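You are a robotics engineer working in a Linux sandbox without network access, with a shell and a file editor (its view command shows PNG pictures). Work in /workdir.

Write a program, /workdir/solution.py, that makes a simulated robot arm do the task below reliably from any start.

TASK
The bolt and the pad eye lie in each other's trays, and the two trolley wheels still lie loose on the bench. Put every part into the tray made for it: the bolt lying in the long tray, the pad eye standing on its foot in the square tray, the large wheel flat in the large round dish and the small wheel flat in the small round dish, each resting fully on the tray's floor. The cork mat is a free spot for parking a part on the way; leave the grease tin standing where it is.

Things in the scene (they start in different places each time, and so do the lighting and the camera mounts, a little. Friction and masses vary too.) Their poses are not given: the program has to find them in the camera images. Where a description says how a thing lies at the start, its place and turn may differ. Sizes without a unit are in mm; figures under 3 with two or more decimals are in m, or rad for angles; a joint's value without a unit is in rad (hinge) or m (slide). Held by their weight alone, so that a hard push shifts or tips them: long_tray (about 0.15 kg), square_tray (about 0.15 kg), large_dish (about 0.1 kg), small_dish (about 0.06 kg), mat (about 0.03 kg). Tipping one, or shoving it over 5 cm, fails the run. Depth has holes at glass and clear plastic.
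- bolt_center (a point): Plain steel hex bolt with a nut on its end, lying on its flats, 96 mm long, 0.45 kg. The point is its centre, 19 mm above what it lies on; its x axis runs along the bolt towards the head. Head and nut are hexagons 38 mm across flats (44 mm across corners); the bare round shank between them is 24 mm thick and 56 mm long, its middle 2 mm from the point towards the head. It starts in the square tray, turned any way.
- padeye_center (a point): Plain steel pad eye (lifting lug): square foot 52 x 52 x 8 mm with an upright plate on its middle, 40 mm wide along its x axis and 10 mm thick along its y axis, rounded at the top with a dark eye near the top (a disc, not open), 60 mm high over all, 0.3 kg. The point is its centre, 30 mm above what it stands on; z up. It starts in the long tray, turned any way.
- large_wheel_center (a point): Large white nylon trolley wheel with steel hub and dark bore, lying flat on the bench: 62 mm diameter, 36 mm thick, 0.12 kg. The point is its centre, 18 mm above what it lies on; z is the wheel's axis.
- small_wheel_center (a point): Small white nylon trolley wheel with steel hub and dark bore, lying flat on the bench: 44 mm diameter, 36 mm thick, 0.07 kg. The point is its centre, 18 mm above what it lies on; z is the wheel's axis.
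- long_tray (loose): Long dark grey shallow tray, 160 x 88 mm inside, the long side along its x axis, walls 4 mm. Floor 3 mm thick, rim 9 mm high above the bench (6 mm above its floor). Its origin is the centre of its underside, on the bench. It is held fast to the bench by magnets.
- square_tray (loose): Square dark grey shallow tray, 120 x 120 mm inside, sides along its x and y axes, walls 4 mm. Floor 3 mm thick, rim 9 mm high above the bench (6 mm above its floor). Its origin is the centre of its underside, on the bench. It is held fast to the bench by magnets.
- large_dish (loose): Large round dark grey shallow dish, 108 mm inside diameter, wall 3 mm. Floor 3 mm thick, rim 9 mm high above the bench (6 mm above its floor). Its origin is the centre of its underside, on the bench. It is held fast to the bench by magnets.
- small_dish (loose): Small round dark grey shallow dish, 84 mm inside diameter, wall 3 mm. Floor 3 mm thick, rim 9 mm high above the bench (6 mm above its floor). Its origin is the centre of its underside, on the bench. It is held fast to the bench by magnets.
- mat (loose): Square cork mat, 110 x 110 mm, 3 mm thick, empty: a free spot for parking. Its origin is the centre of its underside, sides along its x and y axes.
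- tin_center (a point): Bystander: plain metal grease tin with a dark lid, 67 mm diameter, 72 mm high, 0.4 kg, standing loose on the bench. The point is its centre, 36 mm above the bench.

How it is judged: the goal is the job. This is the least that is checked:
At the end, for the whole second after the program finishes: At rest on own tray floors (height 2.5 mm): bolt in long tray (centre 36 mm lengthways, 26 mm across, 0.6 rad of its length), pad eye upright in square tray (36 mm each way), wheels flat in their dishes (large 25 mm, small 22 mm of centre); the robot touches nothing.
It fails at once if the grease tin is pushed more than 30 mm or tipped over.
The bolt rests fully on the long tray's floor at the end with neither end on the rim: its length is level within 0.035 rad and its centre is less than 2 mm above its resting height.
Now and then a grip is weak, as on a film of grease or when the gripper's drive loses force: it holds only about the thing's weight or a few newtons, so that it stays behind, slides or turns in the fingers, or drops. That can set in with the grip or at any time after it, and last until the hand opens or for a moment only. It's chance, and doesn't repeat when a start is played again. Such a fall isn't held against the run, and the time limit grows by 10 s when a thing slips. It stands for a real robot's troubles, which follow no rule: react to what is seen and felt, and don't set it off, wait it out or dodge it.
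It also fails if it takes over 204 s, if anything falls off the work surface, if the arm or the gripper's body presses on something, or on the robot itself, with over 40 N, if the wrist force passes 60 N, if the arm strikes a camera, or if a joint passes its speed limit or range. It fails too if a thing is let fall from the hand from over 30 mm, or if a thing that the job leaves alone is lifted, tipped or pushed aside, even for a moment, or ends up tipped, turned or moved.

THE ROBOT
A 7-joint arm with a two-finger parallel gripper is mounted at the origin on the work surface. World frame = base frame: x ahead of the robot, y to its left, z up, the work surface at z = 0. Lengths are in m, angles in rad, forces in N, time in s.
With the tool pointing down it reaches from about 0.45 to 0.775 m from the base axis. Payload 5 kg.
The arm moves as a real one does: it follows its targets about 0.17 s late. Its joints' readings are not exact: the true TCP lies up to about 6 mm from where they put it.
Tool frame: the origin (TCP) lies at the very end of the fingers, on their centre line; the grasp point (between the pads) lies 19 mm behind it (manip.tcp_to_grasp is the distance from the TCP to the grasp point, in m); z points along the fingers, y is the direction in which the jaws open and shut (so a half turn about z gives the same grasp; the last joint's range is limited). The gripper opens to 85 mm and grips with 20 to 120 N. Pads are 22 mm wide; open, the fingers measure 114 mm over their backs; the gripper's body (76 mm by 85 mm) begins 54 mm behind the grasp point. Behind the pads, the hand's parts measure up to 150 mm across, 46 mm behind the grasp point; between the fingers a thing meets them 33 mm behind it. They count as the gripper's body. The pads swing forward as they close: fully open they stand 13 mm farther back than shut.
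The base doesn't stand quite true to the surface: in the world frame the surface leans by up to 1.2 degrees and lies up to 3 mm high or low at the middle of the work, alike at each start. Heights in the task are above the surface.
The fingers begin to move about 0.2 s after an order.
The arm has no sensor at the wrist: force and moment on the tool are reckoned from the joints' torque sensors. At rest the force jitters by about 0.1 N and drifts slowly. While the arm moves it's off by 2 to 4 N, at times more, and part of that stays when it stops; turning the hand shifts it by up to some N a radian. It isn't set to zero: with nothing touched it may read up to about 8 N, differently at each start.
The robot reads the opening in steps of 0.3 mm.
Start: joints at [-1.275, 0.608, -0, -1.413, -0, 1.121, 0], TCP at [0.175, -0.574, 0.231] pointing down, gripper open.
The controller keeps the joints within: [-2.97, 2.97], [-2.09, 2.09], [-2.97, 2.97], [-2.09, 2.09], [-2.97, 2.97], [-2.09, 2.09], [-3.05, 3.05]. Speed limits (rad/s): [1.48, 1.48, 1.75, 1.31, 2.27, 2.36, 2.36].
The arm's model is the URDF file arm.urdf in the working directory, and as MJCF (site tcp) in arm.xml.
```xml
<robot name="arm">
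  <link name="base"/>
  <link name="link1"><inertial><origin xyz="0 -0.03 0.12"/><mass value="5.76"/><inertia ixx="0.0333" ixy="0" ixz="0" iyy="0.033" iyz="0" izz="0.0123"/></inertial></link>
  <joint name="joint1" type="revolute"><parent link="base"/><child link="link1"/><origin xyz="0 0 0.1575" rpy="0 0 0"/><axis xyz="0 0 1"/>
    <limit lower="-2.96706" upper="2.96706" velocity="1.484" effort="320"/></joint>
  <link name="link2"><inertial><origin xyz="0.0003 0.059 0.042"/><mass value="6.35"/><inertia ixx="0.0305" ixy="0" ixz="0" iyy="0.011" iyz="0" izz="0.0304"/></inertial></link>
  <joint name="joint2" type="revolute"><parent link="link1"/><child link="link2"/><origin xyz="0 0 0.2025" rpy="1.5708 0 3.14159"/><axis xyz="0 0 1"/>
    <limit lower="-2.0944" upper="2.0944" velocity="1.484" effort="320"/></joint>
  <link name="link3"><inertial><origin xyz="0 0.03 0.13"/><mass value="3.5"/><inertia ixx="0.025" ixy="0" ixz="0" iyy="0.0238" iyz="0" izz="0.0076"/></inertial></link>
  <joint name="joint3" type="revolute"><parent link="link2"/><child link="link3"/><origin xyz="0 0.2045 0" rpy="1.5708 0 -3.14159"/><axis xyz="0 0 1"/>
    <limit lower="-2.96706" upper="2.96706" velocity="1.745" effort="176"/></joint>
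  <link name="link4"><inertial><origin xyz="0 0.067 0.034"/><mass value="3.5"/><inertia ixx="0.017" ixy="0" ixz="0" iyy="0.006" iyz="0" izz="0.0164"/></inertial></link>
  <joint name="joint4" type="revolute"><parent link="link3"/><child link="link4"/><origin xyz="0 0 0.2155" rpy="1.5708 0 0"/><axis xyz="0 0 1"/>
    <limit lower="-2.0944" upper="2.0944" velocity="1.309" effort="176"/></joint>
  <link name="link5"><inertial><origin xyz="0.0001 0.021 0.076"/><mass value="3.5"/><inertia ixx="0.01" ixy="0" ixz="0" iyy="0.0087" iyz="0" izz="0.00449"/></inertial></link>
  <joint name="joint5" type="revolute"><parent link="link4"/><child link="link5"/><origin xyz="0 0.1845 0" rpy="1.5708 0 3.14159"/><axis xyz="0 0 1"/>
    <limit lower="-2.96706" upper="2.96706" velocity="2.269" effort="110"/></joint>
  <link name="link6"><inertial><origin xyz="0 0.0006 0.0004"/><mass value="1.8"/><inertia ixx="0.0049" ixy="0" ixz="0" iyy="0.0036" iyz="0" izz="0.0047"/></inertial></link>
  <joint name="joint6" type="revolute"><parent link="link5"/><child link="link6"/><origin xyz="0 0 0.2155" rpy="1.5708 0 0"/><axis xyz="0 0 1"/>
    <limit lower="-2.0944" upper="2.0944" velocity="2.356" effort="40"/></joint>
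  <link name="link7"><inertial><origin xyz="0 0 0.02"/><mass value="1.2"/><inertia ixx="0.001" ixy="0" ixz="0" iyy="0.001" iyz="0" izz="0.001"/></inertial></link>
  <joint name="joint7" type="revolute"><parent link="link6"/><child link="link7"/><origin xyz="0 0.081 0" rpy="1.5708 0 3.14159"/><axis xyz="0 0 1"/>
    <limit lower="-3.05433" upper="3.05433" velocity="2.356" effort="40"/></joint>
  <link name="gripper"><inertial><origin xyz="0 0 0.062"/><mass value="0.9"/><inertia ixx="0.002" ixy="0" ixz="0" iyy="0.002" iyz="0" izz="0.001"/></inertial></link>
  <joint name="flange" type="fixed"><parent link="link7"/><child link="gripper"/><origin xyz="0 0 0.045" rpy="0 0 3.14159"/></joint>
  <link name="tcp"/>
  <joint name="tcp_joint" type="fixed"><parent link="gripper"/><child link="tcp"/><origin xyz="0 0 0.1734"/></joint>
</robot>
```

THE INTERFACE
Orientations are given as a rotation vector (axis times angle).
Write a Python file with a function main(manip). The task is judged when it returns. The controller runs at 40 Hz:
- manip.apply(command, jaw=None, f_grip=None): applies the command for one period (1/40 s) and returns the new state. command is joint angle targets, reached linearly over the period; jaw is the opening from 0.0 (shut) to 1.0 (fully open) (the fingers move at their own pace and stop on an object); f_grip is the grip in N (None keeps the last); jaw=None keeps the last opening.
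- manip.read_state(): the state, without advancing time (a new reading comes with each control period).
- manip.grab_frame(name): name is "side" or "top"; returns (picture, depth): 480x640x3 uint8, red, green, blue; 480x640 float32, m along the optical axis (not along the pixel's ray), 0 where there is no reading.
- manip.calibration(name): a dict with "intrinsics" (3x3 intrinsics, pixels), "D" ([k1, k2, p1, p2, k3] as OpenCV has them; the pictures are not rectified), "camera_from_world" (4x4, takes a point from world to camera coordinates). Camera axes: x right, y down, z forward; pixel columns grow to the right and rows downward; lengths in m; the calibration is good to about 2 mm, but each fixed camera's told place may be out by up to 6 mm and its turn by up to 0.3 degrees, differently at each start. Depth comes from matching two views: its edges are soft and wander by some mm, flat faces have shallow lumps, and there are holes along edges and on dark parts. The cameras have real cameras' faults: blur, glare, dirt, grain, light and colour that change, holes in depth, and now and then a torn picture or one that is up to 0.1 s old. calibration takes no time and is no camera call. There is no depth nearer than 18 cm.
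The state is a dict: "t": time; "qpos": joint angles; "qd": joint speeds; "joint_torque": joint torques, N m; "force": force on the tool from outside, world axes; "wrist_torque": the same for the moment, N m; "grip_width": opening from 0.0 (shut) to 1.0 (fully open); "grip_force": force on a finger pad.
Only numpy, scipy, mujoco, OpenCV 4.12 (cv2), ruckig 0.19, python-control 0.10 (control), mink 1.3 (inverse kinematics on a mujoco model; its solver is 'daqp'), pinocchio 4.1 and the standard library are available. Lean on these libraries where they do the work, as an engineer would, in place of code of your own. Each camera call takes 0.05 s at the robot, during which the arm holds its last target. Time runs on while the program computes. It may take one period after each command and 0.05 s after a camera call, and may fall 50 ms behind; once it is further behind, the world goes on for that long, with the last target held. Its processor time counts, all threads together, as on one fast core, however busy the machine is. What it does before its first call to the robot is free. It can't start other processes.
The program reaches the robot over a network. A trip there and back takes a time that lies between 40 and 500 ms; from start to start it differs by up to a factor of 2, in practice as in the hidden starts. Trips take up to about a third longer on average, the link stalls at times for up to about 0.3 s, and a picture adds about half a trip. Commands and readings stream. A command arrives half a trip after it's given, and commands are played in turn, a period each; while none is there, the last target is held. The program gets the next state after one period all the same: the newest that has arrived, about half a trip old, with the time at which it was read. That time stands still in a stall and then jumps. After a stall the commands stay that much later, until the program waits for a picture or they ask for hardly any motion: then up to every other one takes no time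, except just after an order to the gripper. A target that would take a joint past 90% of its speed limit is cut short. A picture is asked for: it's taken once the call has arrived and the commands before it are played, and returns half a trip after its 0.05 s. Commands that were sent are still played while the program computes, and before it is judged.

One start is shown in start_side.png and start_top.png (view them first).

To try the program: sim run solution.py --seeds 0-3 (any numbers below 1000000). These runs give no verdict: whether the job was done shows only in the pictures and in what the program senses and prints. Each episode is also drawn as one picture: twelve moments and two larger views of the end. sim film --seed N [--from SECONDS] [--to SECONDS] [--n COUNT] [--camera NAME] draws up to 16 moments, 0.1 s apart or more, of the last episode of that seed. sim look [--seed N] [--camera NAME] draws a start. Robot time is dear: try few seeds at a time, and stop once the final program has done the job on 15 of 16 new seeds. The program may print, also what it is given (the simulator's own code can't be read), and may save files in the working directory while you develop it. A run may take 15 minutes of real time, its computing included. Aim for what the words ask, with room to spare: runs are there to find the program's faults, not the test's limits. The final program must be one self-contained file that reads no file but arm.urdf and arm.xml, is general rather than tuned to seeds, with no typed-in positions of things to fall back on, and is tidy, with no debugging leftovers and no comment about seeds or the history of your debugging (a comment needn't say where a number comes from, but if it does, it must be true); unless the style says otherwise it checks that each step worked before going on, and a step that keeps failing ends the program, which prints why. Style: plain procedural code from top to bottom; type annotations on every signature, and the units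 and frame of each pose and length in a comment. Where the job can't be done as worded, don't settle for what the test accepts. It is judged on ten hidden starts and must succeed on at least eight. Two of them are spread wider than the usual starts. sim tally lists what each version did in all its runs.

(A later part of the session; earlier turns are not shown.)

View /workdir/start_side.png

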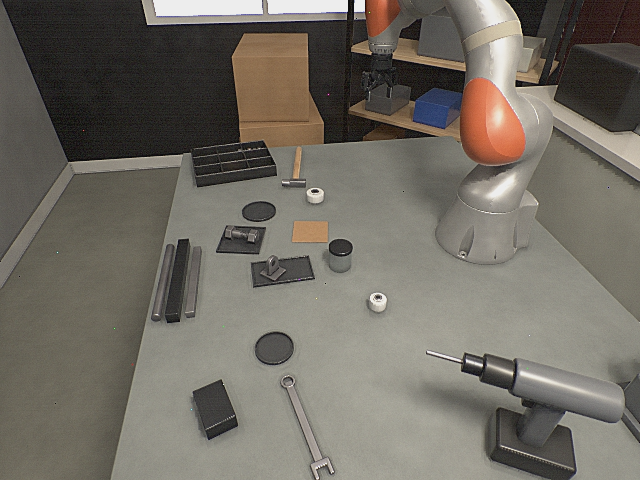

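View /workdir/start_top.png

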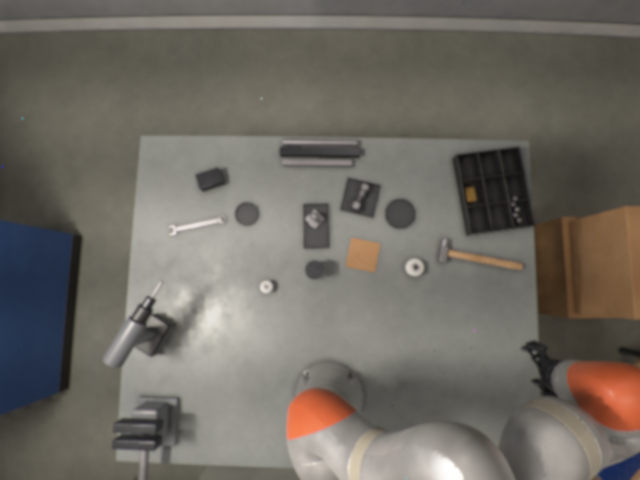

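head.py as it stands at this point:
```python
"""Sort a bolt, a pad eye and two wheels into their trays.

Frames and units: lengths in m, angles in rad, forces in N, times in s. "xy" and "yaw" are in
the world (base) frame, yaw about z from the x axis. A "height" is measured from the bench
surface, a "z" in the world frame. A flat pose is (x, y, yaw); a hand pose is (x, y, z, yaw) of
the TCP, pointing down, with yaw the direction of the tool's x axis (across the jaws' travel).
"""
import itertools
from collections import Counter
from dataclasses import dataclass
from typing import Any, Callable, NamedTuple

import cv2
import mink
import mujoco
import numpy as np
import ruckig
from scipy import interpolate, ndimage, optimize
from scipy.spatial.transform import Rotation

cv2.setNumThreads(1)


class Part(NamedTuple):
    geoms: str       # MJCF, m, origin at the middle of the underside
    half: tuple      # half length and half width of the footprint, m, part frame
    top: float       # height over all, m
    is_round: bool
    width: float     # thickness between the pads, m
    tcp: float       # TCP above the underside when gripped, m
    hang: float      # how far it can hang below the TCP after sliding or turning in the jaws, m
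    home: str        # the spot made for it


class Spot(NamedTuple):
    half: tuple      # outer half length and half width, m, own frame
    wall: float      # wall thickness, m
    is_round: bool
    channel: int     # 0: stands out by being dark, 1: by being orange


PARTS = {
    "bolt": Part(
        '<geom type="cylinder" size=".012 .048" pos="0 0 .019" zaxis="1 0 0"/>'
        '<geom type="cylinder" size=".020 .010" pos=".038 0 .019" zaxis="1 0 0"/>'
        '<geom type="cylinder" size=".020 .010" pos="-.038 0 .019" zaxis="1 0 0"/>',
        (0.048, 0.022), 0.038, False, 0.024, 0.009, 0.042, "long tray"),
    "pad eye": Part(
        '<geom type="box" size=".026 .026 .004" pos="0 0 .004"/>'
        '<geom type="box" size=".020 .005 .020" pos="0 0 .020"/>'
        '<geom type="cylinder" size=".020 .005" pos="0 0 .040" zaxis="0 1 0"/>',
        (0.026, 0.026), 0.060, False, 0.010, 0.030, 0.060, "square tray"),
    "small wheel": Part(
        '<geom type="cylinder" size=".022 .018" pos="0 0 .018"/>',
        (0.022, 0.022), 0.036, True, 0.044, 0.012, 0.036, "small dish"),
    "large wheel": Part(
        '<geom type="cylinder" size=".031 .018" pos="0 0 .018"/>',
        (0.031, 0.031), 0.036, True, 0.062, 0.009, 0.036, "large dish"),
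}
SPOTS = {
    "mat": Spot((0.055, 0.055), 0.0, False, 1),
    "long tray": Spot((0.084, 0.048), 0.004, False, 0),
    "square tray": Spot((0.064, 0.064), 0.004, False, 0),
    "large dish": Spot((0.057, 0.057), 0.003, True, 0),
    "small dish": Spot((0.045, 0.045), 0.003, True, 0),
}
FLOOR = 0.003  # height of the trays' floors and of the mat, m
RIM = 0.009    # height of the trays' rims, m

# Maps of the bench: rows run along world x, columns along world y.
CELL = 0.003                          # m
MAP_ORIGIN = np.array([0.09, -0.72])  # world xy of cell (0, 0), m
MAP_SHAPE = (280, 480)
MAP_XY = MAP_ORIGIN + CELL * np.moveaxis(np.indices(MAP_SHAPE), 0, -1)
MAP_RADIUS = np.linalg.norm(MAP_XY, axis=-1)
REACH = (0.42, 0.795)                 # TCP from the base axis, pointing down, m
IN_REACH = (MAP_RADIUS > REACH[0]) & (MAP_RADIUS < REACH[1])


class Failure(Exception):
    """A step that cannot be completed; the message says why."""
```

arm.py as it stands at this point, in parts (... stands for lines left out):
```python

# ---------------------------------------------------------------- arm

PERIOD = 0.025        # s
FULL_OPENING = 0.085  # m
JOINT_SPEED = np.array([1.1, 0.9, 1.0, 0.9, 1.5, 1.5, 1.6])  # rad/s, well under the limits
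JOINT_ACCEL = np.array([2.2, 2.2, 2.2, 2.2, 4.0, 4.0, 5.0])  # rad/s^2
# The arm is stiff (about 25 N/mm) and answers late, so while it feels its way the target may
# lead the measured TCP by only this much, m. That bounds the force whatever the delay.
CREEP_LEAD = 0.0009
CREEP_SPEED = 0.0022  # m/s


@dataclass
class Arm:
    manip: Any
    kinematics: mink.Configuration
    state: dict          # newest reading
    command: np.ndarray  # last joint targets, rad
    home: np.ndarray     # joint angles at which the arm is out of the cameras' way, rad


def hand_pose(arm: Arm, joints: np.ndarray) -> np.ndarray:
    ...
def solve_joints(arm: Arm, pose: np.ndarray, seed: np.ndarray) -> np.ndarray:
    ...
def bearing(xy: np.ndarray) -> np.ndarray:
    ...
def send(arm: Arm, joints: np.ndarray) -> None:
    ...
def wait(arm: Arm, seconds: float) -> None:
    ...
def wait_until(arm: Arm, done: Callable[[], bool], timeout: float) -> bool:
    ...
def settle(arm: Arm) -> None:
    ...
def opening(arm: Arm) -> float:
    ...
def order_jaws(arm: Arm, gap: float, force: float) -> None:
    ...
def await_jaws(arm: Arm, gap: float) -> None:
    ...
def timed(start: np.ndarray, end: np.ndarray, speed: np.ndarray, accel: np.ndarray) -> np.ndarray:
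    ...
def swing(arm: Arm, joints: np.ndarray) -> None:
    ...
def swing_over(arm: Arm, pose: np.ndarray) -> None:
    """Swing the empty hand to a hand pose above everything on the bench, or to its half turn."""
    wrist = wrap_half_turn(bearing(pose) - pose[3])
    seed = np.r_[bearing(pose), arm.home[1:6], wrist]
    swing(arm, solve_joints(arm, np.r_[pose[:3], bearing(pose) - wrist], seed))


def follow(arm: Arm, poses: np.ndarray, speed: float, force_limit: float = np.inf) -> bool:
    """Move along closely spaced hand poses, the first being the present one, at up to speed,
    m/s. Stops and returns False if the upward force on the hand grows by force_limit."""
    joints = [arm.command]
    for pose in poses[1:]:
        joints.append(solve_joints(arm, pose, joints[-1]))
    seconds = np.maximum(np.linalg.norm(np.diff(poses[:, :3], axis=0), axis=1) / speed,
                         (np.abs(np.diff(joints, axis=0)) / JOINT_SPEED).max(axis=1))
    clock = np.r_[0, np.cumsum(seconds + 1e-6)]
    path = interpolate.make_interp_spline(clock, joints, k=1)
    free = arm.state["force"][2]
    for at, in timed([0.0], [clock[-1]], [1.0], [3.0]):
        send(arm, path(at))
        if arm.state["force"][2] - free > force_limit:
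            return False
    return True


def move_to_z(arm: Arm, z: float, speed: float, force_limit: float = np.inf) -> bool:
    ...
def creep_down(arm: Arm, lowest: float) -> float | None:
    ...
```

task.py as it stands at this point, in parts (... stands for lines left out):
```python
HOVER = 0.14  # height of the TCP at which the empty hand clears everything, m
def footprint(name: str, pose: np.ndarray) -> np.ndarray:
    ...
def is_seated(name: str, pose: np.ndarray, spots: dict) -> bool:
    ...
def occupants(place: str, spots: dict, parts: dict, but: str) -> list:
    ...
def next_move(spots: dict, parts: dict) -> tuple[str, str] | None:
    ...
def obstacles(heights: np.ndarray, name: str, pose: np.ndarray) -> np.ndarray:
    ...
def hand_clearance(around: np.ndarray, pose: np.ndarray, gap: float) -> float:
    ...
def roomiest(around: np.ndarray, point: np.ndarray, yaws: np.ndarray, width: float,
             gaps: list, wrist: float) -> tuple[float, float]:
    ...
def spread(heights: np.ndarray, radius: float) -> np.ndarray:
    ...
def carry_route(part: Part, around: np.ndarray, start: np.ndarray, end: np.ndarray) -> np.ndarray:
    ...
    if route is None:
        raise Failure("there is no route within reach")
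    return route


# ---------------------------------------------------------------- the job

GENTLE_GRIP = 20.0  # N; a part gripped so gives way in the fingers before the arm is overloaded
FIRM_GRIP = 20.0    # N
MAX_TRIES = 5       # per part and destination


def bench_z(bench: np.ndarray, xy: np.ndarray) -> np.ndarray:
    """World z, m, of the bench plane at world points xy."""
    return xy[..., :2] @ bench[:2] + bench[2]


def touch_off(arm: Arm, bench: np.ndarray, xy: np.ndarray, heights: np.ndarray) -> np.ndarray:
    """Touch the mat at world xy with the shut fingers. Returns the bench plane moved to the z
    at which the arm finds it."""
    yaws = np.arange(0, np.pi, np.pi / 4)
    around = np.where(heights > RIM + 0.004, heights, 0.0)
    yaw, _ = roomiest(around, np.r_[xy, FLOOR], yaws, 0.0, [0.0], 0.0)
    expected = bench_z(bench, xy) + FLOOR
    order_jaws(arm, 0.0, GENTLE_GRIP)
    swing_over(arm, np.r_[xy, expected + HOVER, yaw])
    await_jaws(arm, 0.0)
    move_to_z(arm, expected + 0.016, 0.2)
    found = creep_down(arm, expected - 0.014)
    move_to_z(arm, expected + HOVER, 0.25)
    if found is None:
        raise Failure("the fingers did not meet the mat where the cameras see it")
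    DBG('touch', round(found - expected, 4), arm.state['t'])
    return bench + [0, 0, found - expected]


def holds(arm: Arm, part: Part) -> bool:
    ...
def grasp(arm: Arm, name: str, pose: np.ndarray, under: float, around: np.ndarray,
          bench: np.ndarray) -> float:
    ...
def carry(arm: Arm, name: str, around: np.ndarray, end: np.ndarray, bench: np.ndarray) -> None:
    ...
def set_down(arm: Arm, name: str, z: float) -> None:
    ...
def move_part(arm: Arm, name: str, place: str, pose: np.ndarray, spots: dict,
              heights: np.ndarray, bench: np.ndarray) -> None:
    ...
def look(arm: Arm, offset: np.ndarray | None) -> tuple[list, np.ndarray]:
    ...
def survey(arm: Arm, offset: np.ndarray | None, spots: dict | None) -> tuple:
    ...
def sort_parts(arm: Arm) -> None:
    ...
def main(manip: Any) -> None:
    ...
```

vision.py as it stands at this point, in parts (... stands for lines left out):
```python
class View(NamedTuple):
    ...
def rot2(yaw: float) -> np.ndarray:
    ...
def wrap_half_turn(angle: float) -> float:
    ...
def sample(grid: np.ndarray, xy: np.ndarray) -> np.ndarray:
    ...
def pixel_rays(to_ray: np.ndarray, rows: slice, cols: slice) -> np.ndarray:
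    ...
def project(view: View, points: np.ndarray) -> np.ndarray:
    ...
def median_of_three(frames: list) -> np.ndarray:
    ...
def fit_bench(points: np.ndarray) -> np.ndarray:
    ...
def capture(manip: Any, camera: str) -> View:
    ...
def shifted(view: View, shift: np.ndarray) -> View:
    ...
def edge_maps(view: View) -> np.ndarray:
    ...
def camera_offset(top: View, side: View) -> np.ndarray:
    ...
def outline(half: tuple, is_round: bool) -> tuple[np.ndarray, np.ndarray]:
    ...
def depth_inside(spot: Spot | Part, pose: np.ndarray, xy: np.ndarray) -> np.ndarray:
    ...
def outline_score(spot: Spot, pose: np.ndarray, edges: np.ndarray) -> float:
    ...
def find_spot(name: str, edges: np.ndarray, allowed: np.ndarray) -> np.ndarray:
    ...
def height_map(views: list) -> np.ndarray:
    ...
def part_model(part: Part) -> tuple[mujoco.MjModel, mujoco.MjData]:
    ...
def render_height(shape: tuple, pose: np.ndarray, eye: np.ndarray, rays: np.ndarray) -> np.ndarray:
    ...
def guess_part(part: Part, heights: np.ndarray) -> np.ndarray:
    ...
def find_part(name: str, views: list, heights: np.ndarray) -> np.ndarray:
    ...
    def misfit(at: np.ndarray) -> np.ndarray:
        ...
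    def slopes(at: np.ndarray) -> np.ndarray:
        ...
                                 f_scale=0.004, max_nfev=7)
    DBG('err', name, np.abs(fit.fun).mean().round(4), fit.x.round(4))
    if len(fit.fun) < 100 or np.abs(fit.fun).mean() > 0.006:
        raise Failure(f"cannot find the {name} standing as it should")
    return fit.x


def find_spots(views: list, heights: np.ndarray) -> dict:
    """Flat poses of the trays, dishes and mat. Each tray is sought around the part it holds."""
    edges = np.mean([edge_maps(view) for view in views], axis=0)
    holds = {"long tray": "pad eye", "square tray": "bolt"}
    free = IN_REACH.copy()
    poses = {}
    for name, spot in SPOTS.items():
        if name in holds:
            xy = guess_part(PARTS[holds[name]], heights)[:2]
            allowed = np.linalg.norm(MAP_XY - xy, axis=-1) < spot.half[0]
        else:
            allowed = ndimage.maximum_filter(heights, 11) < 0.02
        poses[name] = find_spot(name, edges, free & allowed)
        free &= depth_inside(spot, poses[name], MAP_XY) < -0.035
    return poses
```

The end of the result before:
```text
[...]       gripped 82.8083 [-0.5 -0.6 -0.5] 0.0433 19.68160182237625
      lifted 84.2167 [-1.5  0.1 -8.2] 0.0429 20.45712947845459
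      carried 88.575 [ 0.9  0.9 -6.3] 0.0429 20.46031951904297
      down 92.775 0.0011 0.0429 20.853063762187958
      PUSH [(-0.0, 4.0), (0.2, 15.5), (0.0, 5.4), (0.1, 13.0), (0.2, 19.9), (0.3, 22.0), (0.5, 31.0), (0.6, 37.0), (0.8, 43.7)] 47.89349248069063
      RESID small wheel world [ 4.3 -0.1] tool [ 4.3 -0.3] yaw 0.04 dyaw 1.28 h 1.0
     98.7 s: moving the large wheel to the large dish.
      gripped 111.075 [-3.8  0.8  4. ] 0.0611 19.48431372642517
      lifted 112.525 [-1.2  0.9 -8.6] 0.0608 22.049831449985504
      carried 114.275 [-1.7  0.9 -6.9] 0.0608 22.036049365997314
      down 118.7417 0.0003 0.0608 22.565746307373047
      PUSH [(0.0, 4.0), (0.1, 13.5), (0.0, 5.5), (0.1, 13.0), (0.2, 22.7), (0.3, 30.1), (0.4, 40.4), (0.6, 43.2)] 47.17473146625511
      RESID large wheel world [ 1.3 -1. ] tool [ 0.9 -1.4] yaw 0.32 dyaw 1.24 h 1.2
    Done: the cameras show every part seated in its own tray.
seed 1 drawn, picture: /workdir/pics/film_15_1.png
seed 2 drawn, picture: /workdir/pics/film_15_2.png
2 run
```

```bash
cd /workdir; cat > an.py <<'E'
import pickle,sys
exec(open('head.py').read()+open('arm.py').read())
np.set_printoptions(suppress=True,precision=2,linewidth=170)
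a=Arm(None,mink.Configuration(mujoco.MjModel.from_xml_path('arm.xml')),{},None,None)
def load(tag):
    L=pickle.load(open(f'runs/{tag}_log.pkl','rb'))
    return L,np.array([hand_pose(a,q) for q in L[:,1:8]]),np.array([hand_pose(a,q) for q in L[:,8:15]])
E
python - <<'E'
exec(open('an.py').read())
for tag in (8567,10911,10910):
    L,C,M=load(tag);f=L[:,17]-np.median(L[:,17])
    lab,n=ndimage.label(f>9)
    for s, in ndimage.find_objects(lab):
        i=s.start+f[s].argmax();j=s.start-25
        f0=np.median(f[j-10:j]); k=np.nonzero(f[:s.start]-f0<1.5)[0][-1]
        print(tag,'t',L[i,0].round(1),'r',np.hypot(*C[i,:2]).round(3),'peak',(f[i]-f0).round(1),'cmd depth',((M[k,2]-C[k:i,2].min())*1e3).round(2),'meas depth',((M[k,2]-M[i,2])*1e3).round(2),'k',((f[i]-f0)/(M[k,2]-C[k:i,2].min())/1e3).round(1),'grip',L[i,19].round(1))
L,C,M=load(8567)
for t0,t1 in((67,78.5),(91.5,103)):
    s=(L[:,0]>t0)&(L[:,0]<t1);print(np.c_[L[:,0],M[:,2]*1e3,L[:,17],L[:,18]*85,L[:,19]][s][::10])
E
```

```text
8567 t 14.8 r 0.606 peak 18.8 cmd depth 0.99 meas depth 0.32 k 19.1 grip 9.3
8567 t 31.2 r 0.606 peak 19.1 cmd depth 0.88 meas depth 0.32 k 21.8 grip 59.1
8567 t 33.3 r 0.606 peak 48.8 cmd depth 1.82 meas depth 0.43 k 26.8 grip 64.4
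8567 t 54.0 r 0.614 peak 19.0 cmd depth 0.87 meas depth 0.25 k 21.8 grip 55.0
8567 t 56.3 r 0.614 peak 45.9 cmd depth 2.07 meas depth 0.47 k 22.2 grip 58.8
8567 t 78.2 r 0.712 peak 13.0 cmd depth 0.84 meas depth 0.22 k 15.6 grip 58.5
8567 t 81.6 r 0.712 peak 11.9 cmd depth 2.76 meas depth 2.25 k 4.3 grip 63.5
8567 t 123.0 r 0.532 peak 12.2 cmd depth 0.0 meas depth 0.0 k 2576.5 grip 9.3
8567 t 131.3 r 0.679 peak 15.8 cmd depth 0.96 meas depth 0.22 k 16.5 grip 59.2
8567 t 134.1 r 0.679 peak 46.5 cmd depth 2.58 meas depth 0.48 k 18.0 grip 63.0
10911 t 11.2 r 0.486 peak 23.2 cmd depth 0.96 meas depth 0.36 k 24.2 grip 11.6
10911 t 26.1 r 0.486 peak 62.9 cmd depth 1.57 meas depth 0.56 k 40.1 grip 29.3
10911 t 45.9 r 0.685 peak 14.6 cmd depth 0.89 meas depth 0.37 k 16.4 grip 23.3
10911 t 48.8 r 0.685 peak 41.9 cmd depth 2.49 meas depth 0.53 k 16.8 grip 26.8
10911 t 68.1 r 0.708 peak 15.0 cmd depth 0.85 meas depth 0.21 k 17.7 grip 23.1
10911 t 71.0 r 0.708 peak 41.8 cmd depth 2.66 meas depth 0.44 k 15.7 grip 28.7
10911 t 93.1 r 0.599 peak 17.0 cmd depth 0.97 meas depth 0.37 k 17.5 grip 21.8
10911 t 95.4 r 0.599 peak 48.7 cmd depth 2.48 meas depth 0.85 k 19.6 grip 24.9
10911 t 110.9 r 0.476 peak 15.3 cmd depth -0.0 meas depth -0.07 k -7825.8 grip 18.4
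10911 t 119.0 r 0.585 peak 20.7 cmd depth 0.94 meas depth 0.26 k 22.0 grip 23.9
10911 t 121.1 r 0.585 peak 53.7 cmd depth 2.28 meas depth 0.7 k 23.5 grip 27.0
[[ 67.03  38.43  -5.36  50.13   0.  ]
 [ 67.27  38.41  -5.45  38.12   0.  ]
 [ 67.52  38.51  -2.76   9.61  23.99]
 [ 67.72  38.52  -2.7    9.61  24.07]
 [ 67.99  38.52  -2.74   9.61  24.07]
 [ 68.22  40.27  -9.85   9.61  23.13]
 [ 68.5   52.19 -12.31   9.61  23.13]
 [ 68.77  71.25 -11.01   9.61  23.13]
 [ 69.03  79.57 -11.31   8.93  56.49]
 [ 69.28  80.24 -11.55   8.93  56.49]
 [ 69.52  80.27 -11.76   8.93  56.49]
 [ 69.78  80.11 -11.09   8.93  56.49]
 [ 70.03  79.65 -10.03   8.93  56.5 ]
 [ 70.3   79.02  -9.03   8.93  56.49]
 [ 70.53  78.5   -9.26   8.93  56.49]
 [ 70.78  77.94  -9.28   8.93  56.49]
 [ 71.04  77.36 -10.57   8.93  56.49]
 [ 71.29  76.86 -10.48   8.93  56.49]
 [ 71.53  76.41 -10.08   8.93  56.49]
 [ 71.75  76.06 -10.77   8.93  56.49]
 [ 72.02  75.72  -9.27   8.93  56.49]
 [ 72.29  75.5  -11.24   8.93  56.49]
 [ 72.53  75.41 -10.07   8.93  56.49]
 [ 72.78  75.42  -9.16   8.93  56.49]
 [ 73.04  75.5  -10.97   8.93  56.49]
 [ 73.29  75.58  -9.29   8.93  56.49]
 [ 73.48  75.57  -9.73   8.93  56.49]
 [ 73.81  75.57 -10.15   8.93  56.49]
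 [ 74.05  75.56 -10.12   8.93  56.49]
 [ 74.31  75.56 -10.11   8.93  56.49]
 [ 74.51  75.56 -10.06   8.93  56.49]
 [ 74.82  75.56 -10.07   8.93  56.49]
 [ 75.08  75.38  -9.92   8.93  56.49]
 [ 75.31  72.59  -9.43   8.93  56.49]
 [ 75.57  66.3   -9.24   8.93  56.49]
 [ 75.77  60.4   -8.38   8.93  56.49]
 [ 76.07  51.42  -8.39   8.93  56.49]
 [ 76.32  43.96  -8.97   8.93  56.49]
 [ 76.55  38.91  -9.2    8.93  56.49]
 [ 76.81  37.64  -9.19   8.93  56.49]
 [ 77.07  37.57  -9.14   8.93  56.49]
 [ 77.31  37.32  -9.07   8.93  56.49]
 [ 77.53  36.93  -9.13   8.93  56.49]
 [ 77.82  36.3   -9.21   8.93  56.49]
 [ 78.05  36.08  -2.03   8.93  57.57]
 [ 78.32  35.99  -1.73   8.93  58.  ]]
[[ 91.51  14.5   -6.3   84.13   0.  ]
 [ 91.76  14.51  -6.46  51.51   0.  ]
 [ 91.99  14.62  -2.3   43.27  19.9 ]
 [ 92.13  14.57  -4.75  43.27  20.95]
 [ 92.41  14.55  -5.64  43.27  16.25]
 [ 92.72  15.78  -8.64  43.27  16.14]
 [ 93.01  27.27  -8.84  43.27  16.14]
 [ 93.28  45.64  -9.2   43.27  16.15]
 [ 93.54  52.93  -9.85  43.27  16.14]
 [ 93.79  53.45  -9.93  43.27  16.14]
 [ 94.04  53.48  -9.89  43.27  16.14]
 [ 94.3   53.46  -9.    43.27  16.14]
 [ 94.54  53.28  -7.94  43.27  16.14]
 [ 94.78  54.95  -9.44  43.27  16.14]
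 [ 95.04  75.97  -7.36  43.27  16.14]
 [ 95.28  84.77  -7.14  43.27  16.14]
 [ 95.53  85.42  -7.07  43.27  16.14]
 [ 95.78  81.72  -6.93  43.27  16.14]
 [ 96.02  61.44  -6.54  43.27  16.14]
 [ 96.28  53.55  -8.9   43.27  16.14]
 [ 96.54  53.16  -8.53  43.27  16.14]
 [ 96.76  53.16  -8.54  43.27  16.14]
 [ 97.06  53.12  -8.38  43.27  16.14]
 [ 97.31  51.01  -7.87  43.27  16.14]
 [ 97.53  45.42  -6.06  43.27  16.14]
 [ 97.82  37.01  -6.38  43.27  16.14]
 [ 98.07  29.51  -6.88  43.27  16.14]
 [ 98.32  23.26  -6.46  43.27  16.14]
 [ 98.51  21.44  -6.47  43.27  16.14]
 [ 98.8   21.17  -6.4   43.27  16.14]
 [ 99.07  21.15  -6.27  43.27  16.14]
 [ 99.3   20.68  -6.24  43.27  16.14]
 [ 99.52  20.2   -6.15  43.27  16.14]
 [ 99.81  19.61  -6.12  43.27  16.14]
 [100.08  19.06  -6.22  43.27  16.14]
 [100.32  18.5   -6.48  43.27  16.14]
 [100.57  17.99  -6.42  43.27  16.14]
 [100.8   17.55  -5.99  43.27  16.14]
 [101.06  17.09  -4.    43.27  16.52]
 [101.31  16.6   -4.11  43.27  16.81]
 [101.57  16.09  -3.96  43.27  17.11]
 [101.83  15.59  -4.19  43.27  17.41]
 [102.07  15.14  -4.23  43.27  17.21]
 [102.3   14.62  -4.3   43.27  16.25]
 [102.57  14.11  -4.43  43.27  16.25]
 [102.81  13.59  -4.28  43.27  16.25]]
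```

```bash
cd /workdir; python - <<'E'
import re
def sub(s,a,b):
    assert a in s,a
    return s.replace(a,b)
def between(s,a,b,new):
    i=s.index(a);j=s.index(b,i) if b else len(s);return s[:i]+new+s[j:]
s=open('head.py').read()
s=sub(s,'0.009, 0.042,','0.009, 0.036,');s=sub(s,'0.010, 0.030, 0.060','0.010, 0.039, 0.060');s=sub(s,'0.044, 0.012, 0.036','0.044, 0.017, 0.034');s=sub(s,'0.062, 0.009, 0.036','0.062, 0.013, 0.031')
open('head.py','w').write(s)
s=open('arm.py').read()
s=between(s,"# The arm is stiff","\n\n@dataclass",'''TOUCH = 4.0           # rise of the upward force that counts as contact, N
SOFT_PRESS = 18.0     # force allowed for when feeling for a contact that is due, N
HARD_PRESS = 33.0     # the same for a contact that is only possible, N
''')
s=between(s,"def follow(",None,'''def follow(arm: Arm, poses: np.ndarray, speed: float) -> None:
    """Move along closely spaced hand poses, the first being the present one, at up to speed,
    m/s, and slower where a joint needs it."""
    joints = [arm.command]
    for pose in poses[1:]:
        joints.append(solve_joints(arm, pose, joints[-1]))
    seconds = np.maximum(np.linalg.norm(np.diff(poses[:, :3], axis=0), axis=1) / speed,
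                         (np.abs(np.diff(joints, axis=0)) / JOINT_SPEED).max(axis=1))
    clock = np.r_[0, np.cumsum(seconds + 1e-6)]
    path = interpolate.make_interp_spline(clock, joints, k=1)
    for at in timed([0.0], [clock[-1]], [1.0], [3.0])[:, 0]:
        send(arm, path(at))


def move_to_z(arm: Arm, z: float, speed: float) -> None:
    """Move the hand straight up or down to world z, m, at up to speed, m/s."""
    pose = hand_pose(arm, arm.command)
    count = 2 + int(abs(z - pose[2]) / 0.008)
    follow(arm, np.linspace(pose, [pose[0], pose[1], z, pose[3]], count), speed)


def creep_down(arm: Arm, lowest: float, due: float = -np.inf) -> float | None:
    """Feel downward as far as world z lowest, m, more softly below z due. Returns the z at which
    the hand met something, and holds there, or None if it met nothing.

    The arm is stiff and its readings come late, so the target is kept only so far ahead of the
    measured TCP as would press with the allowed force. That bounds the force at any delay."""
    settle(arm)
    wait(arm, 0.1)
    pose = hand_pose(arm, arm.command)
    stiffness = 23e3 * (0.6 / np.hypot(*pose[:2])) ** 2.5  # vertical, N/m; fitted to test presses
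    hard, soft = HARD_PRESS / stiffness, SOFT_PRESS / stiffness
    free = arm.state["force"][2]
    for _ in range(round(40.0 / PERIOD)):
        z = hand_pose(arm, arm.state["qpos"])[2]
        if arm.state["force"][2] - free > TOUCH:
            pose[2] = z
            send(arm, solve_joints(arm, pose, arm.command))
            return z
        if z < lowest:
            return None
        step = hard * PERIOD / 0.35
        pose[2] = min(pose[2], max(pose[2] - step, z - hard, min(z - soft, due)))
        send(arm, solve_joints(arm, pose, arm.command))
    raise Failure("the hand is stuck on its way down")
''')
open('arm.py','w').write(s)
s=open('task.py').read()
s=between(s,"GENTLE_GRIP = ","\n\ndef bench_z",'''GENTLE_GRIP = 20.0  # N; while the jaws centre a part that may be against a rim
FIRM_GRIP = 50.0    # N; once it is lifted free
MAX_TRIES = 5       # per part and destination
''')
s=between(s,"def touch_off","def look(",'''def touch_off(arm: Arm, bench: np.ndarray, spots: dict, heights: np.ndarray) -> np.ndarray:
    """Touch the floor of an empty spot with the shut fingers, far out where the arm is softest.
    Returns the bench plane moved to the z at which the arm finds it."""
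    xy = max((spots[name][:2] for name in ("mat", "large dish", "small dish")), key=np.linalg.norm)
    around = np.where(heights > RIM + 0.004, heights, 0.0)
    yaw, _ = roomiest(around, np.r_[xy, FLOOR], np.arange(0, np.pi, np.pi / 4), 0.0, [0.0], 0.0)
    expected = bench_z(bench, xy) + FLOOR
    order_jaws(arm, 0.0, GENTLE_GRIP)
    swing_over(arm, np.r_[xy, expected + HOVER, yaw])
    await_jaws(arm, 0.0)
    move_to_z(arm, expected + 0.017, 0.2)
    found = creep_down(arm, expected - 0.014, due=expected + 0.01)
    move_to_z(arm, expected + HOVER, 0.25)
    if found is None:
        raise Failure("the fingers did not meet the bench where the cameras see it")
    DBG('touch', round(found - expected, 4), arm.state['t'])
    return bench + [0, 0, found - expected]


def is_empty(arm: Arm) -> bool:
    return opening(arm) < 0.004


def grasp(arm: Arm, name: str, pose: np.ndarray, gap: float, top: float) -> None:
    """Come down to a hand pose with the jaws gap m open and grip the part there, whose top is
    at world z top, m."""
    part = PARTS[name]
    order_jaws(arm, gap, GENTLE_GRIP)
    swing_over(arm, np.r_[pose[:2], top - part.top + HOVER, pose[3]])
    await_jaws(arm, gap)
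    if gap - part.width < 0.028:
        # Little room between the jaws: feel the fingertips past the top of the part. They stand
        # back from the TCP by up to 13 mm, the more the wider they are open.
        tips_at_top = top - 0.013 * (gap / FULL_OPENING) ** 2.7
        move_to_z(arm, tips_at_top + 0.004, 0.2)
        if creep_down(arm, tips_at_top - 0.004) is not None:
            raise Failure(f"a finger came down on the {name}")
    move_to_z(arm, pose[2], 0.15)
    settle(arm)
    order_jaws(arm, 0.0, GENTLE_GRIP)
    wait_until(arm, lambda: opening(arm) < part.width + 0.002, 2.0)
    wait(arm, 0.25)
    DBG('  gripped', arm.state['t'], arm.state['force'].round(1), round(opening(arm), 4), arm.state['grip_force'])
    if abs(opening(arm) - part.width) > 0.006:
        raise Failure(f"the jaws shut to {opening(arm):.3f} m, which is not the {name}")


def carry(arm: Arm, name: str, route: np.ndarray, yaw: float) -> None:
    """Lift the gripped part and take it along a route (world x, y, z of the TCP, m), turning the
    hand to yaw or to its half turn."""
    move_to_z(arm, route[0, 2], 0.08)
    settle(arm)
    DBG('  lifted', arm.state['t'], arm.state['force'].round(1), round(opening(arm), 4), arm.state['grip_force'])
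    if is_empty(arm):
        raise Failure(f"the {name} stayed behind")
    order_jaws(arm, 0.0, FIRM_GRIP)
    wrist = arm.command[6] + wrap_half_turn(bearing(route[-1]) - yaw - arm.command[6])
    if abs(wrist) > 2.9:
        wrist -= np.copysign(np.pi, wrist)
    yaws = bearing(route) - np.linspace(arm.command[6], wrist, len(route))
    follow(arm, np.c_[route, yaws], 0.18)
    settle(arm)
    DBG('  carried', arm.state['t'], arm.state['force'].round(1), round(opening(arm), 4), arm.state['grip_force'])
    if is_empty(arm):
        raise Failure(f"the {name} dropped on the way")


def set_down(arm: Arm, name: str, floor: float, above: float) -> None:
    """Lower the part onto a floor at world z, m. It was gripped with the TCP above m over its
    underside, but may have slid or turned since, so the hand feels its way from as high as the
    part can hang."""
    move_to_z(arm, floor + PARTS[name].hang + 0.003, 0.06)
    due = floor + above
    found = creep_down(arm, due - 0.005, due=due + 0.002)
    DBG('  down', arm.state['t'], found and round(found - due, 4), round(opening(arm), 4), arm.state['grip_force'])
    if is_empty(arm):
        raise Failure(f"the {name} dropped while it was lowered")
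    if found is None or found > due + 0.005:
        print(f"The {name} slid in the fingers.")


def let_go(arm: Arm, gap: float, bench: np.ndarray) -> None:
    """Open the jaws to at least gap, m, unless they are shut on nothing, and rise clear."""
    if not is_empty(arm):
        gap = min(max(gap, opening(arm) + 0.006), FULL_OPENING)
        order_jaws(arm, gap, GENTLE_GRIP)
        await_jaws(arm, gap)
    hand = hand_pose(arm, arm.command)
    move_to_z(arm, max(hand[2], bench_z(bench, hand) + HOVER), 0.25)


def move_part(arm: Arm, name: str, place: str, scene: Scene, bench: np.ndarray,
              attempt: int) -> None:
    """Take a part to the middle of a spot. The whole move is planned before the part is touched,
    and however it goes the hand ends empty and clear of the bench."""
    part, pose, target = PARTS[name], scene.parts[name], scene.spots[place]
    around = obstacles(scene.heights, name, pose)
    on_spot = any(depth_inside(SPOTS[s], at, pose[:2]) > 0 for s, at in scene.spots.items())
    under = pose[3] if pose[3] > RIM else FLOOR * on_spot  # height of its underside, m
    height = max(under + part.tcp, RIM + 0.003)            # of the TCP when gripping, m
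    above = height - under

    # A wheel can be taken at any yaw; each new attempt prefers another.
    any_turn = np.arange(0, np.pi, np.pi / 12)
    gaps = [min(part.width + extra, FULL_OPENING) for extra in (0.04, 0.03, 0.02)]
    pick_yaw, pick_gap = roomiest(around, np.r_[pose[:2], height],
                                  any_turn if part.is_round else pose[2:3], part.width, gaps, attempt)
    turns = any_turn if part.is_round else [0, np.pi / 2] if part.half[0] == part.half[1] else [0]
    place_yaw, place_gap = roomiest(around, np.r_[target[:2], FLOOR + above],
                                    target[2] + np.array(turns), part.width, gaps[-1:],
                                    bearing(pose) - pick_yaw)
    route = carry_route(part, around, pose[:2], target[:2])
    DBG('  route h', route[::10, 2].round(3))
    route[:, 2] += bench_z(bench, route)

    surface = bench_z(bench, pose)
    try:
        grasp(arm, name, np.r_[pose[:2], surface + height, pick_yaw], pick_gap,
              surface + under + part.top)
        carry(arm, name, route, place_yaw)
        LAST[:] = [name, target[:2], place_yaw]
        set_down(arm, name, bench_z(bench, target) + FLOOR, above)
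    finally:
        let_go(arm, place_gap, bench)


''')
s=between(s,"def look(","def main(",'''def look(arm: Arm, before: Scene | None) -> Scene:
    """Swing out of the cameras' way and find the parts. What stays put is kept from before."""
    swing(arm, arm.home)
    top, side = capture(arm.manip, "top"), capture(arm.manip, "side")
    offset = before.offset if before else camera_offset(top, side)
    views = [shifted(top, offset / 2), shifted(side, -offset / 2)]
    SAVE(views)
    heights = height_map(views)
    parts = {name: find_part(name, views, heights) for name in PARTS}
    spots = before.spots if before else find_spots(views, heights, parts)
    return Scene(offset, (top.plane + side.plane) / 2, heights, spots, parts)


def survey(arm: Arm, before: Scene | None) -> Scene:
    """Look up to three times, until everything is found."""
    for _ in range(2):
        try:
            return look(arm, before)
        except Failure as why:
            print(f"Looking again: {why}.")
    return look(arm, before)


def sort_parts(arm: Arm) -> None:
    """Move one part at a time, each move chosen from a fresh look, until all are seated."""
    scene = survey(arm, None)
    bench = touch_off(arm, scene.plane, scene.spots, scene.heights)
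    tries = Counter()
    while move := next_move(scene.spots, scene.parts):
        name, place = move
        if tries[move] == MAX_TRIES:
            raise Failure(f"the {name} did not get to the {place} in {MAX_TRIES} tries")
        print(f"{arm.state['t']:5.1f} s: moving the {name} to the {place}.")
        try:
            move_part(arm, name, place, scene, bench, tries[move])
        except Failure as why:
            print(f"That did not work: {why}.")
        tries[move] += 1
        scene = survey(arm, scene)
        RESID(scene.parts)


''')
open('task.py','w').write(s)
s=open('vision.py').read()
s=sub(s,"def rot2(",'''class Scene(NamedTuple):
    offset: np.ndarray   # world xy by which the side camera disagrees with the top one, m
    plane: np.ndarray    # bench surface as both cameras see it, like View.plane
    heights: np.ndarray  # bench map of heights, m
    spots: dict          # name -> flat pose
    parts: dict          # name -> (x, y, yaw, height of the underside)


def rot2(''')
s=sub(s,"def find_spots(views: list, heights: np.ndarray)","def find_spots(views: list, heights: np.ndarray, parts: dict)")
s=sub(s,'''            xy = guess_part(PARTS[holds[name]], heights)[:2]
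            allowed = np.linalg.norm(MAP_XY - xy, axis=-1)''','''            allowed = np.linalg.norm(MAP_XY - parts[holds[name]][:2], axis=-1)''')
open('vision.py','w').write(s)
E
cat > build.sh <<'E'
cat head.py vision.py arm.py task.py dbg.py > dev.py
cat head.py vision.py arm.py task.py | grep -v -E '^\s*(DBG|LOG|SAVE|RESID)\(|^\s*LAST\[' > solution.py
E
sh build.sh; sim run dev.py --seeds 1,3,4,5 | grep -v -E "room (1.0|0.0[3-9])|route h|lifted|gripped"
```

```text
seed 1: ran (172.99 s, 3.51 s of it while the program computed)
  peaks (forces smoothed over 0.04 s; joint_speed as a share of its limit): {'wrist_N': 25.5, 'joint_speed': 0.74}
  printed:
    tag 14051
    touch 0.0047 14.075
     14.1 s: moving the pad eye to the mat.
      carried 21.9083 [ 1.  -4.4 -4.1] 0.0086 55.35409525036812
      down 42.8583 -0.0006 0.0086 56.25994149595499
      RESID pad eye world [-3.2 -5.5] tool [-4.1  4.8] yaw 1.9 dyaw 0.19 h 3.1
     46.3 s: moving the bolt to the long tray.
      room 0.026 yaw 2.94 gap 0.064
      carried 60.3333 [ 0.2  1.4 -7. ] 0.022 53.40558171272278
      down 75.0917 0.0007 0.022 53.96537482738495
      RESID bolt world [-2.7  8. ] tool [-1.   8.4] yaw 0.21 dyaw 0.03 h 0.8
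     78.2 s: moving the pad eye to the square tray.
      carried 90.6 [-1.7 -5.9 -5.9] 0.0086 55.51894649863243
      down 101.7583 0.0009 0.0086 56.49587374180555
      RESID pad eye world [-4.9 -5.7] tool [-5.9  4.6] yaw 1.53 dyaw 0.07 h 2.7
    105.5 s: moving the small wheel to the small dish.
      carried 120.9833 [ 3.2 -0.6 -3.2] 0.0409 50.41393339633942
      down 130.7667 -0.0004 0.0409 50.914852023124695
      RESID small wheel world [6.6 2. ] tool [6.5 2.2] yaw -0.02 dyaw 0.06 h 0.3
    134.9 s: moving the large wheel to the large dish.
      carried 157.35 [ 0.9 -0.6 -1.6] 0.0597 57.16902673244476
      down 164.4 0.0032 0.0597 57.91605055332184
      RESID large wheel world [-5.   7.3] tool [ 6.5 -5.9] yaw 2.91 dyaw -0.89 h 0.4
    Done: the cameras show every part seated in its own tray.
seed 3: ran (140.97 s, 3.43 s of it while the program computed)
  peaks (forces smoothed over 0.04 s; joint_speed as a share of its limit): {'wrist_N': 25.14, 'joint_speed': 0.74}
  printed:
    tag 14050
    touch 0.0026 13.7083
     13.7 s: moving the pad eye to the mat.
      carried 23.6917 [ 2.4 -0.9 -4.1] 0.0086 55.83029553294182
      down 36.4583 0.0002 0.0086 56.55237450264394
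      RESID pad eye world [-3.  -1.2] tool [-1.4  2.9] yaw 1.52 dyaw 0.09 h 3.2
     40.6 s: moving the bolt to the long tray.
      carried 52.0917 [-0.5  1.2 -5.7] 0.022 53.507296442985535
      down 60.0333 0.0002 0.022 54.31870937347412
      RESID bolt world [-8.6 -2.2] tool [-8.6 -1.9] yaw 0.03 dyaw -0.01 h 3.1
     63.3 s: moving the pad eye to the square tray.
      carried 75.4917 [ 0.3 -0.9 -3.4] 0.0086 55.57647496461868
      down 84.1583 0.0005 0.0086 57.20919627696276
      RESID pad eye world [-4.3  1. ] tool [0.3 4.4] yaw 1.4 dyaw -0.07 h 2.5
     87.6 s: moving the small wheel to the small dish.
      carried 99.2333 [ 1.7  0.9 -0.8] 0.0419 52.706621289253235
      down 106.0417 0.0006 0.0419 53.34282338619232
      RESID small wheel world [-1.6 -1.7] tool [0.6 2.3] yaw 2.64 dyaw 0.84 h 0.6
    109.1 s: moving the large wheel to the large dish.
      carried 126.775 [ 2.9 -3.8  0.4] 0.0597 57.38975286483765
      down 132.9 0.0036 0.0597 58.06750416755676
      RESID large wheel world [-0.2 -1.5] tool [-1.2 -0.9] yaw 0.76 dyaw 0.64 h 0.4
    Done: the cameras show every part seated in its own tray.
seed 4: ran (140.27 s, 3.51 s of it while the program computed)
  peaks (forces smoothed over 0.04 s; joint_speed as a share of its limit): {'wrist_N': 19.17, 'joint_speed': 0.74}
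  printed:
    tag 14053
      room 0.101 yaw 0.0 gap 0.0
    touch 0.0064 11.625
     11.6 s: moving the pad eye to the mat.
      room 0.104 yaw 1.67 gap 0.03
      carried 20.0167 [-5.3  0.7 -3.9] 0.0086 55.84485864266753
      down 33.375 -0.0006 0.0086 56.76034541800618
      RESID pad eye world [-5.1 -1. ] tool [-0.5  5.2] yaw 1.67 dyaw 0.0 h 2.7
     37.0 s: moving the bolt to the long tray.
      carried 49.5083 [-1.2  0.  -4.4] 0.022 53.276172280311584
      down 60.3417 -0.0002 0.022 53.91287684440613
      RESID bolt world [0.1 0.9] tool [ 0.1 -0.9] yaw 2.94 dyaw 0.02 h 1.3
     63.4 s: moving the pad eye to the square tray.
      carried 74.5 [-2.1  1.6 -3.8] 0.0086 55.84374289959669
      down 81.0083 0.0017 0.0086 56.79856590460986
      RESID pad eye world [-6.1 -1. ] tool [-2.   5.8] yaw 1.41 dyaw 0.08 h 2.7
     84.5 s: moving the small wheel to the small dish.
      carried 97.7417 [-1.9 -2.5 -1.8] 0.0419 52.78156757354736
      down 103.8917 0.0025 0.0419 53.45109164714813
      RESID small wheel world [0.5 0.5] tool [0.5 0.5] yaw 0.05 dyaw -0.11 h -0.6
    107.1 s: moving the large wheel to the large dish.
      carried 125.0 [-0.  -1.9 -2.7] 0.0597 56.51505410671234
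      down 132.1583 0.0017 0.0597 57.0100075006485
      RESID large wheel world [ 1.7 -0.3] tool [ 1.3 -1. ] yaw 0.52 dyaw -0.78 h 0.8
    Done: the cameras show every part seated in its own tray.
seed 5: ran (130.82 s, 3.61 s of it while the program computed)
  peaks (forces smoothed over 0.04 s; joint_speed as a share of its limit): {'wrist_N': 17.38, 'joint_speed': 0.74}
  printed:
    tag 14054
      room 0.109 yaw 0.0 gap 0.0
    touch 0.0025 11.9083
     11.9 s: moving the pad eye to the mat.
      carried 22.1 [ 3.5 -3.4 -5. ] 0.0086 55.67486152052879
      down 33.3167 0.0016 0.0086 56.420972999185324
      RESID pad eye world [-4.1  0.8] tool [0.  4.2] yaw 1.39 dyaw 0.09 h 2.9
     35.9 s: moving the bolt to the long tray.
      carried 47.2167 [ 0.4 -7.1 -4.8] 0.022 53.32234561443329
      down 56.075 -0.0 0.022 53.874367475509644
      RESID bolt world [-2.6 -2.1] tool [2.3 2.4] yaw 3.03 dyaw -0.0 h 3.3
     59.9 s: moving the pad eye to the square tray.
      carried 71.275 [-3.  -7.3 -5.6] 0.0086 55.847020000219345
      down 77.7667 -0.0005 0.0086 56.73722494393587
      RESID pad eye world [ 2.8 -1.8] tool [-3.2  1.2] yaw 2.92 dyaw -0.15 h 3.2
     81.1 s: moving the small wheel to the small dish.
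      carried 93.8667 [ 0.9 -7.1 -1. ] 0.0419 52.945881485939026
      down 99.1083 0.0009 0.0419 53.57813894748688
      RESID small wheel world [-2.2 -0.8] tool [-2.3 -0.1] yaw 0.29 dyaw -0.29 h -1.7
    102.7 s: moving the large wheel to the large dish.
      carried 119.0833 [-0.3 -4.9 -3.8] 0.0597 57.65482306480408
      down 123.9 0.0022 0.0597 58.1275337934494
      RESID large wheel world [-0.8  1.1] tool [ 1.2 -0.6] yaw 2.65 dyaw 0.49 h -1.1
    Done: the cameras show every part seated in its own tray.
seed 1 drawn, picture: /workdir/pics/film_19_1.png
seed 3 drawn, picture: /workdir/pics/film_19_3.png
seed 4 drawn, picture: /workdir/pics/film_19_4.png
seed 5 drawn, picture: /workdir/pics/film_19_5.png
4 run
```

```bash
cd /workdir; python - <<'E'
def sub(s,a,b):
    assert a in s,a
    return s.replace(a,b)
s=open('task.py').read()
s=sub(s,'''def move_part(arm: Arm, name: str, place: str, scene: Scene, bench: np.ndarray,
              attempt: int) -> None:
    """Take a part to the middle of a spot. The whole move is planned before the part is touched,
    and however it goes the hand ends empty and clear of the bench."""''','''def move_part(arm: Arm, name: str, place: str, scene: Scene, bench: np.ndarray,
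              aim: np.ndarray, attempt: int) -> float:
    """Take a part to the middle of a spot, adding aim (world xy, m) to what the cameras say, and
    return the hand's yaw there. The whole move is planned before the part is touched, and however
    it goes the hand ends empty and clear of the bench."""''')
s=sub(s,"    route[:, 2] += bench_z(bench, route)\n","    route[:, :2] += aim\n    route[:, 2] += bench_z(bench, route)\n")
s=sub(s,"np.r_[pose[:2], surface + height, pick_yaw]","np.r_[pose[:2] + aim, surface + height, pick_yaw]")
s=sub(s,"        let_go(arm, place_gap, bench)\n",'''        let_go(arm, place_gap, bench)
    return place_yaw


def aim_correction(miss: np.ndarray, yaw: float) -> np.ndarray:
    """What to add to the aim after a part set down at hand yaw is seen miss (world xy, m) from
    its target. The jaws centre a part, so along their travel the miss is the arm's offset from
    the cameras; a large one has some other cause."""
    travel = rot2(yaw)[:, 1]
    return -0.7 * (miss @ travel) * travel * (np.linalg.norm(miss) < 0.018)
''')
s=sub(s,'''        try:
            move_part(arm, name, place, scene, bench, tries[move])
        except Failure as why:
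            print(f"That did not work: {why}.")
        tries[move] += 1
        scene = survey(arm, scene)
''','''        try:
            yaw = move_part(arm, name, place, scene, bench, aim, tries[move])
        except Failure as why:
            yaw = None
            print(f"That did not work: {why}.")
        tries[move] += 1
        scene = survey(arm, scene)
        if yaw is not None:
            aim += aim_correction(scene.parts[name][:2] - scene.spots[place][:2], yaw)
''')
s=sub(s,"    tries = Counter()\n","    aim = np.zeros(2)  # world xy from where the cameras see a thing to where the arm finds it, m\n    tries = Counter()\n")
s=sub(s,'''    follow(arm, np.c_[route, yaws], 0.18)
    settle(arm)
''','''    follow(arm, np.c_[route, yaws], 0.18)
''')
s=sub(s,'''dropped while it was lowered''','''dropped before it was set down''')
s=sub(s,'''    move_to_z(arm, floor + PARTS[name].hang + 0.003, 0.06)
    due = floor + above
    found = creep_down(arm, due - 0.005, due=due + 0.002)
''','''    move_to_z(arm, floor + PARTS[name].hang + 0.003, 0.06)
    due = floor + above
    found = creep_down(arm, due - 0.005, due=due + 0.002, abort=lambda: is_empty(arm))
''')
s=sub(s,'''def is_empty(arm: Arm) -> bool:
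    return opening(arm) < 0.004
''','''def is_empty(arm: Arm) -> bool:
    """Whether the jaws have shut on nothing."""
    return opening(arm) < 0.004
''')
open('task.py','w').write(s)
s=open('arm.py').read()
s=sub(s,"def creep_down(arm: Arm, lowest: float, due: float = -np.inf) -> float | None:","def creep_down(arm: Arm, lowest: float, due: float = -np.inf,\n               abort: Callable[[], bool] = lambda: False) -> float | None:")
s=sub(s,"or None if it met nothing.","or None if it met nothing or abort() came true.")
s=sub(s,"if z < lowest:","if z < lowest or abort():")
s=sub(s,"HARD_PRESS = 33.0","HARD_PRESS = 35.0")
s=sub(s,"        step = hard * PERIOD / 0.35\n","")
s=sub(s,"    free = arm.state[\"force\"][2]\n    for _ in range(round(40","    step = hard * PERIOD / 0.35  # m per period; a shorter delay than 0.35 s gains no more speed\n    free = arm.state[\"force\"][2]\n    for _ in range(round(40")
open('arm.py','w').write(s)
s=open('head.py').read()
s=sub(s,'0.010, 0.039, 0.060','0.010, 0.041, 0.059')
open('head.py','w').write(s)
E
sh build.sh
cat > margins.py <<'E'
import glob,pickle
exec(open('head.py').read()+open('vision.py').read())
E=[]
def DBG(*a): E.append(a)
for f in sorted(glob.glob('runs/*_v[05].pkl'))[:int(__import__('sys').argv[1])]:
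    views=[View(*v) for v in pickle.load(open(f,'rb'))];H=height_map(views);out=[]
    for n,p in PARTS.items():
        pose=find_part(n,views,H);e1=E[-1][2]
        H2=np.where(depth_inside(p,pose,MAP_XY)>-.015,0,H).astype('f4')
        try: q=find_part(n,views,H2)
        except Failure: pass
        out.append(f'{n}: {e1*1e3:.1f} / {E[-1][2]*1e3:.1f} h{E[-1][3][3]*1e3:.0f} @{E[-1][3][:2].round(2)}')
    print(' | '.join(out))
E
python margins.py 14
```

```text
bolt: 2.7 / 7.2 h-1 @[ 0.5  -0.44] | pad eye: 2.5 / 7.8 h-1 @[ 0.51 -0.31] | small wheel: 3.7 / 7.1 h6 @[0.34 0.33] | large wheel: 2.8 / 9.0 h-4 @[0.54 0.15]
bolt: 3.0 / 6.3 h-3 @[ 0.5  -0.55] | pad eye: 3.0 / 8.6 h0 @[0.44 0.3 ] | small wheel: 3.1 / 7.1 h3 @[0.69 0.04] | large wheel: 2.9 / 9.4 h-1 @[0.69 0.04]
bolt: 2.9 / 7.6 h-2 @[ 0.52 -0.44] | pad eye: 3.5 / 6.3 h-1 @[ 0.63 -0.17] | small wheel: 4.0 / 5.1 h0 @[ 0.64 -0.17] | large wheel: 2.6 / 7.6 h-5 @[ 0.52 -0.31]
bolt: 2.4 / 7.1 h-4 @[ 0.48 -0.59] | pad eye: 2.9 / 7.5 h-2 @[0.55 0.2 ] | small wheel: 2.8 / 5.7 h0 @[0.55 0.19] | large wheel: 3.2 / 8.9 h-2 @[0.56 0.18]
bolt: 2.8 / 10.9 h-5 @[ 0.47 -0.63] | pad eye: 2.2 / 6.4 h-2 @[ 0.69 -0.08] | small wheel: 3.5 / 5.8 h-1 @[ 0.62 -0.08] | large wheel: 2.7 / 6.7 h-6 @[ 0.58 -0.24]
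bolt: 2.7 / 7.2 h-1 @[ 0.5  -0.44] | pad eye: 2.5 / 7.8 h-1 @[ 0.51 -0.31] | small wheel: 3.7 / 7.1 h6 @[0.34 0.33] | large wheel: 2.8 / 9.0 h-4 @[0.54 0.15]
bolt: 2.5 / 7.4 h-1 @[ 0.5  -0.44] | pad eye: 2.8 / 6.5 h-2 @[ 0.54 -0.19] | small wheel: 2.5 / 5.9 h-1 @[ 0.47 -0.2 ] | large wheel: 2.6 / 8.2 h-6 @[0.52 0.34]
bolt: 2.7 / 7.2 h4 @[ 0.63 -0.5 ] | pad eye: 2.4 / 5.8 h-4 @[0.35 0.31] | small wheel: 3.2 / 7.3 h4 @[ 0.45 -0.07] | large wheel: 3.1 / 9.1 h-3 @[0.63 0.17]
bolt: 3.0 / 7.0 h4 @[ 0.63 -0.5 ] | pad eye: 2.4 / 6.9 h-2 @[ 0.51 -0.21] | small wheel: 2.9 / 5.5 h-0 @[ 0.52 -0.21] | large wheel: 2.8 / 6.9 h-6 @[ 0.63 -0.08]
bolt: 2.6 / 7.2 h-1 @[ 0.51 -0.44] | pad eye: 3.4 / 7.6 h-2 @[ 0.69 -0.01] | small wheel: 3.1 / 6.0 h6 @[0.49 0.2 ] | large wheel: 3.0 / 8.8 h-4 @[ 0.51 -0.41]
bolt: 3.3 / 7.1 h-1 @[ 0.51 -0.44] | pad eye: 2.5 / 7.2 h0 @[0.58 0.31] | small wheel: 3.6 / 7.3 h0 @[0.51 0.32] | large wheel: 3.0 / 8.0 h-7 @[0.68 0.2 ]
bolt: 2.6 / 7.0 h-2 @[ 0.51 -0.44] | pad eye: 2.1 / 7.0 h-0 @[ 0.7  -0.26] | small wheel: 2.8 / 5.5 h-0 @[ 0.64 -0.24] | large wheel: 2.6 / 7.5 h-4 @[ 0.65 -0.25]
bolt: 2.8 / 7.3 h-3 @[ 0.51 -0.44] | pad eye: 2.8 / 6.5 h0 @[ 0.64 -0.09] | small wheel: 2.3 / 5.7 h0 @[ 0.58 -0.08] | large wheel: 3.3 / 8.3 h-3 @[ 0.59 -0.08]
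```

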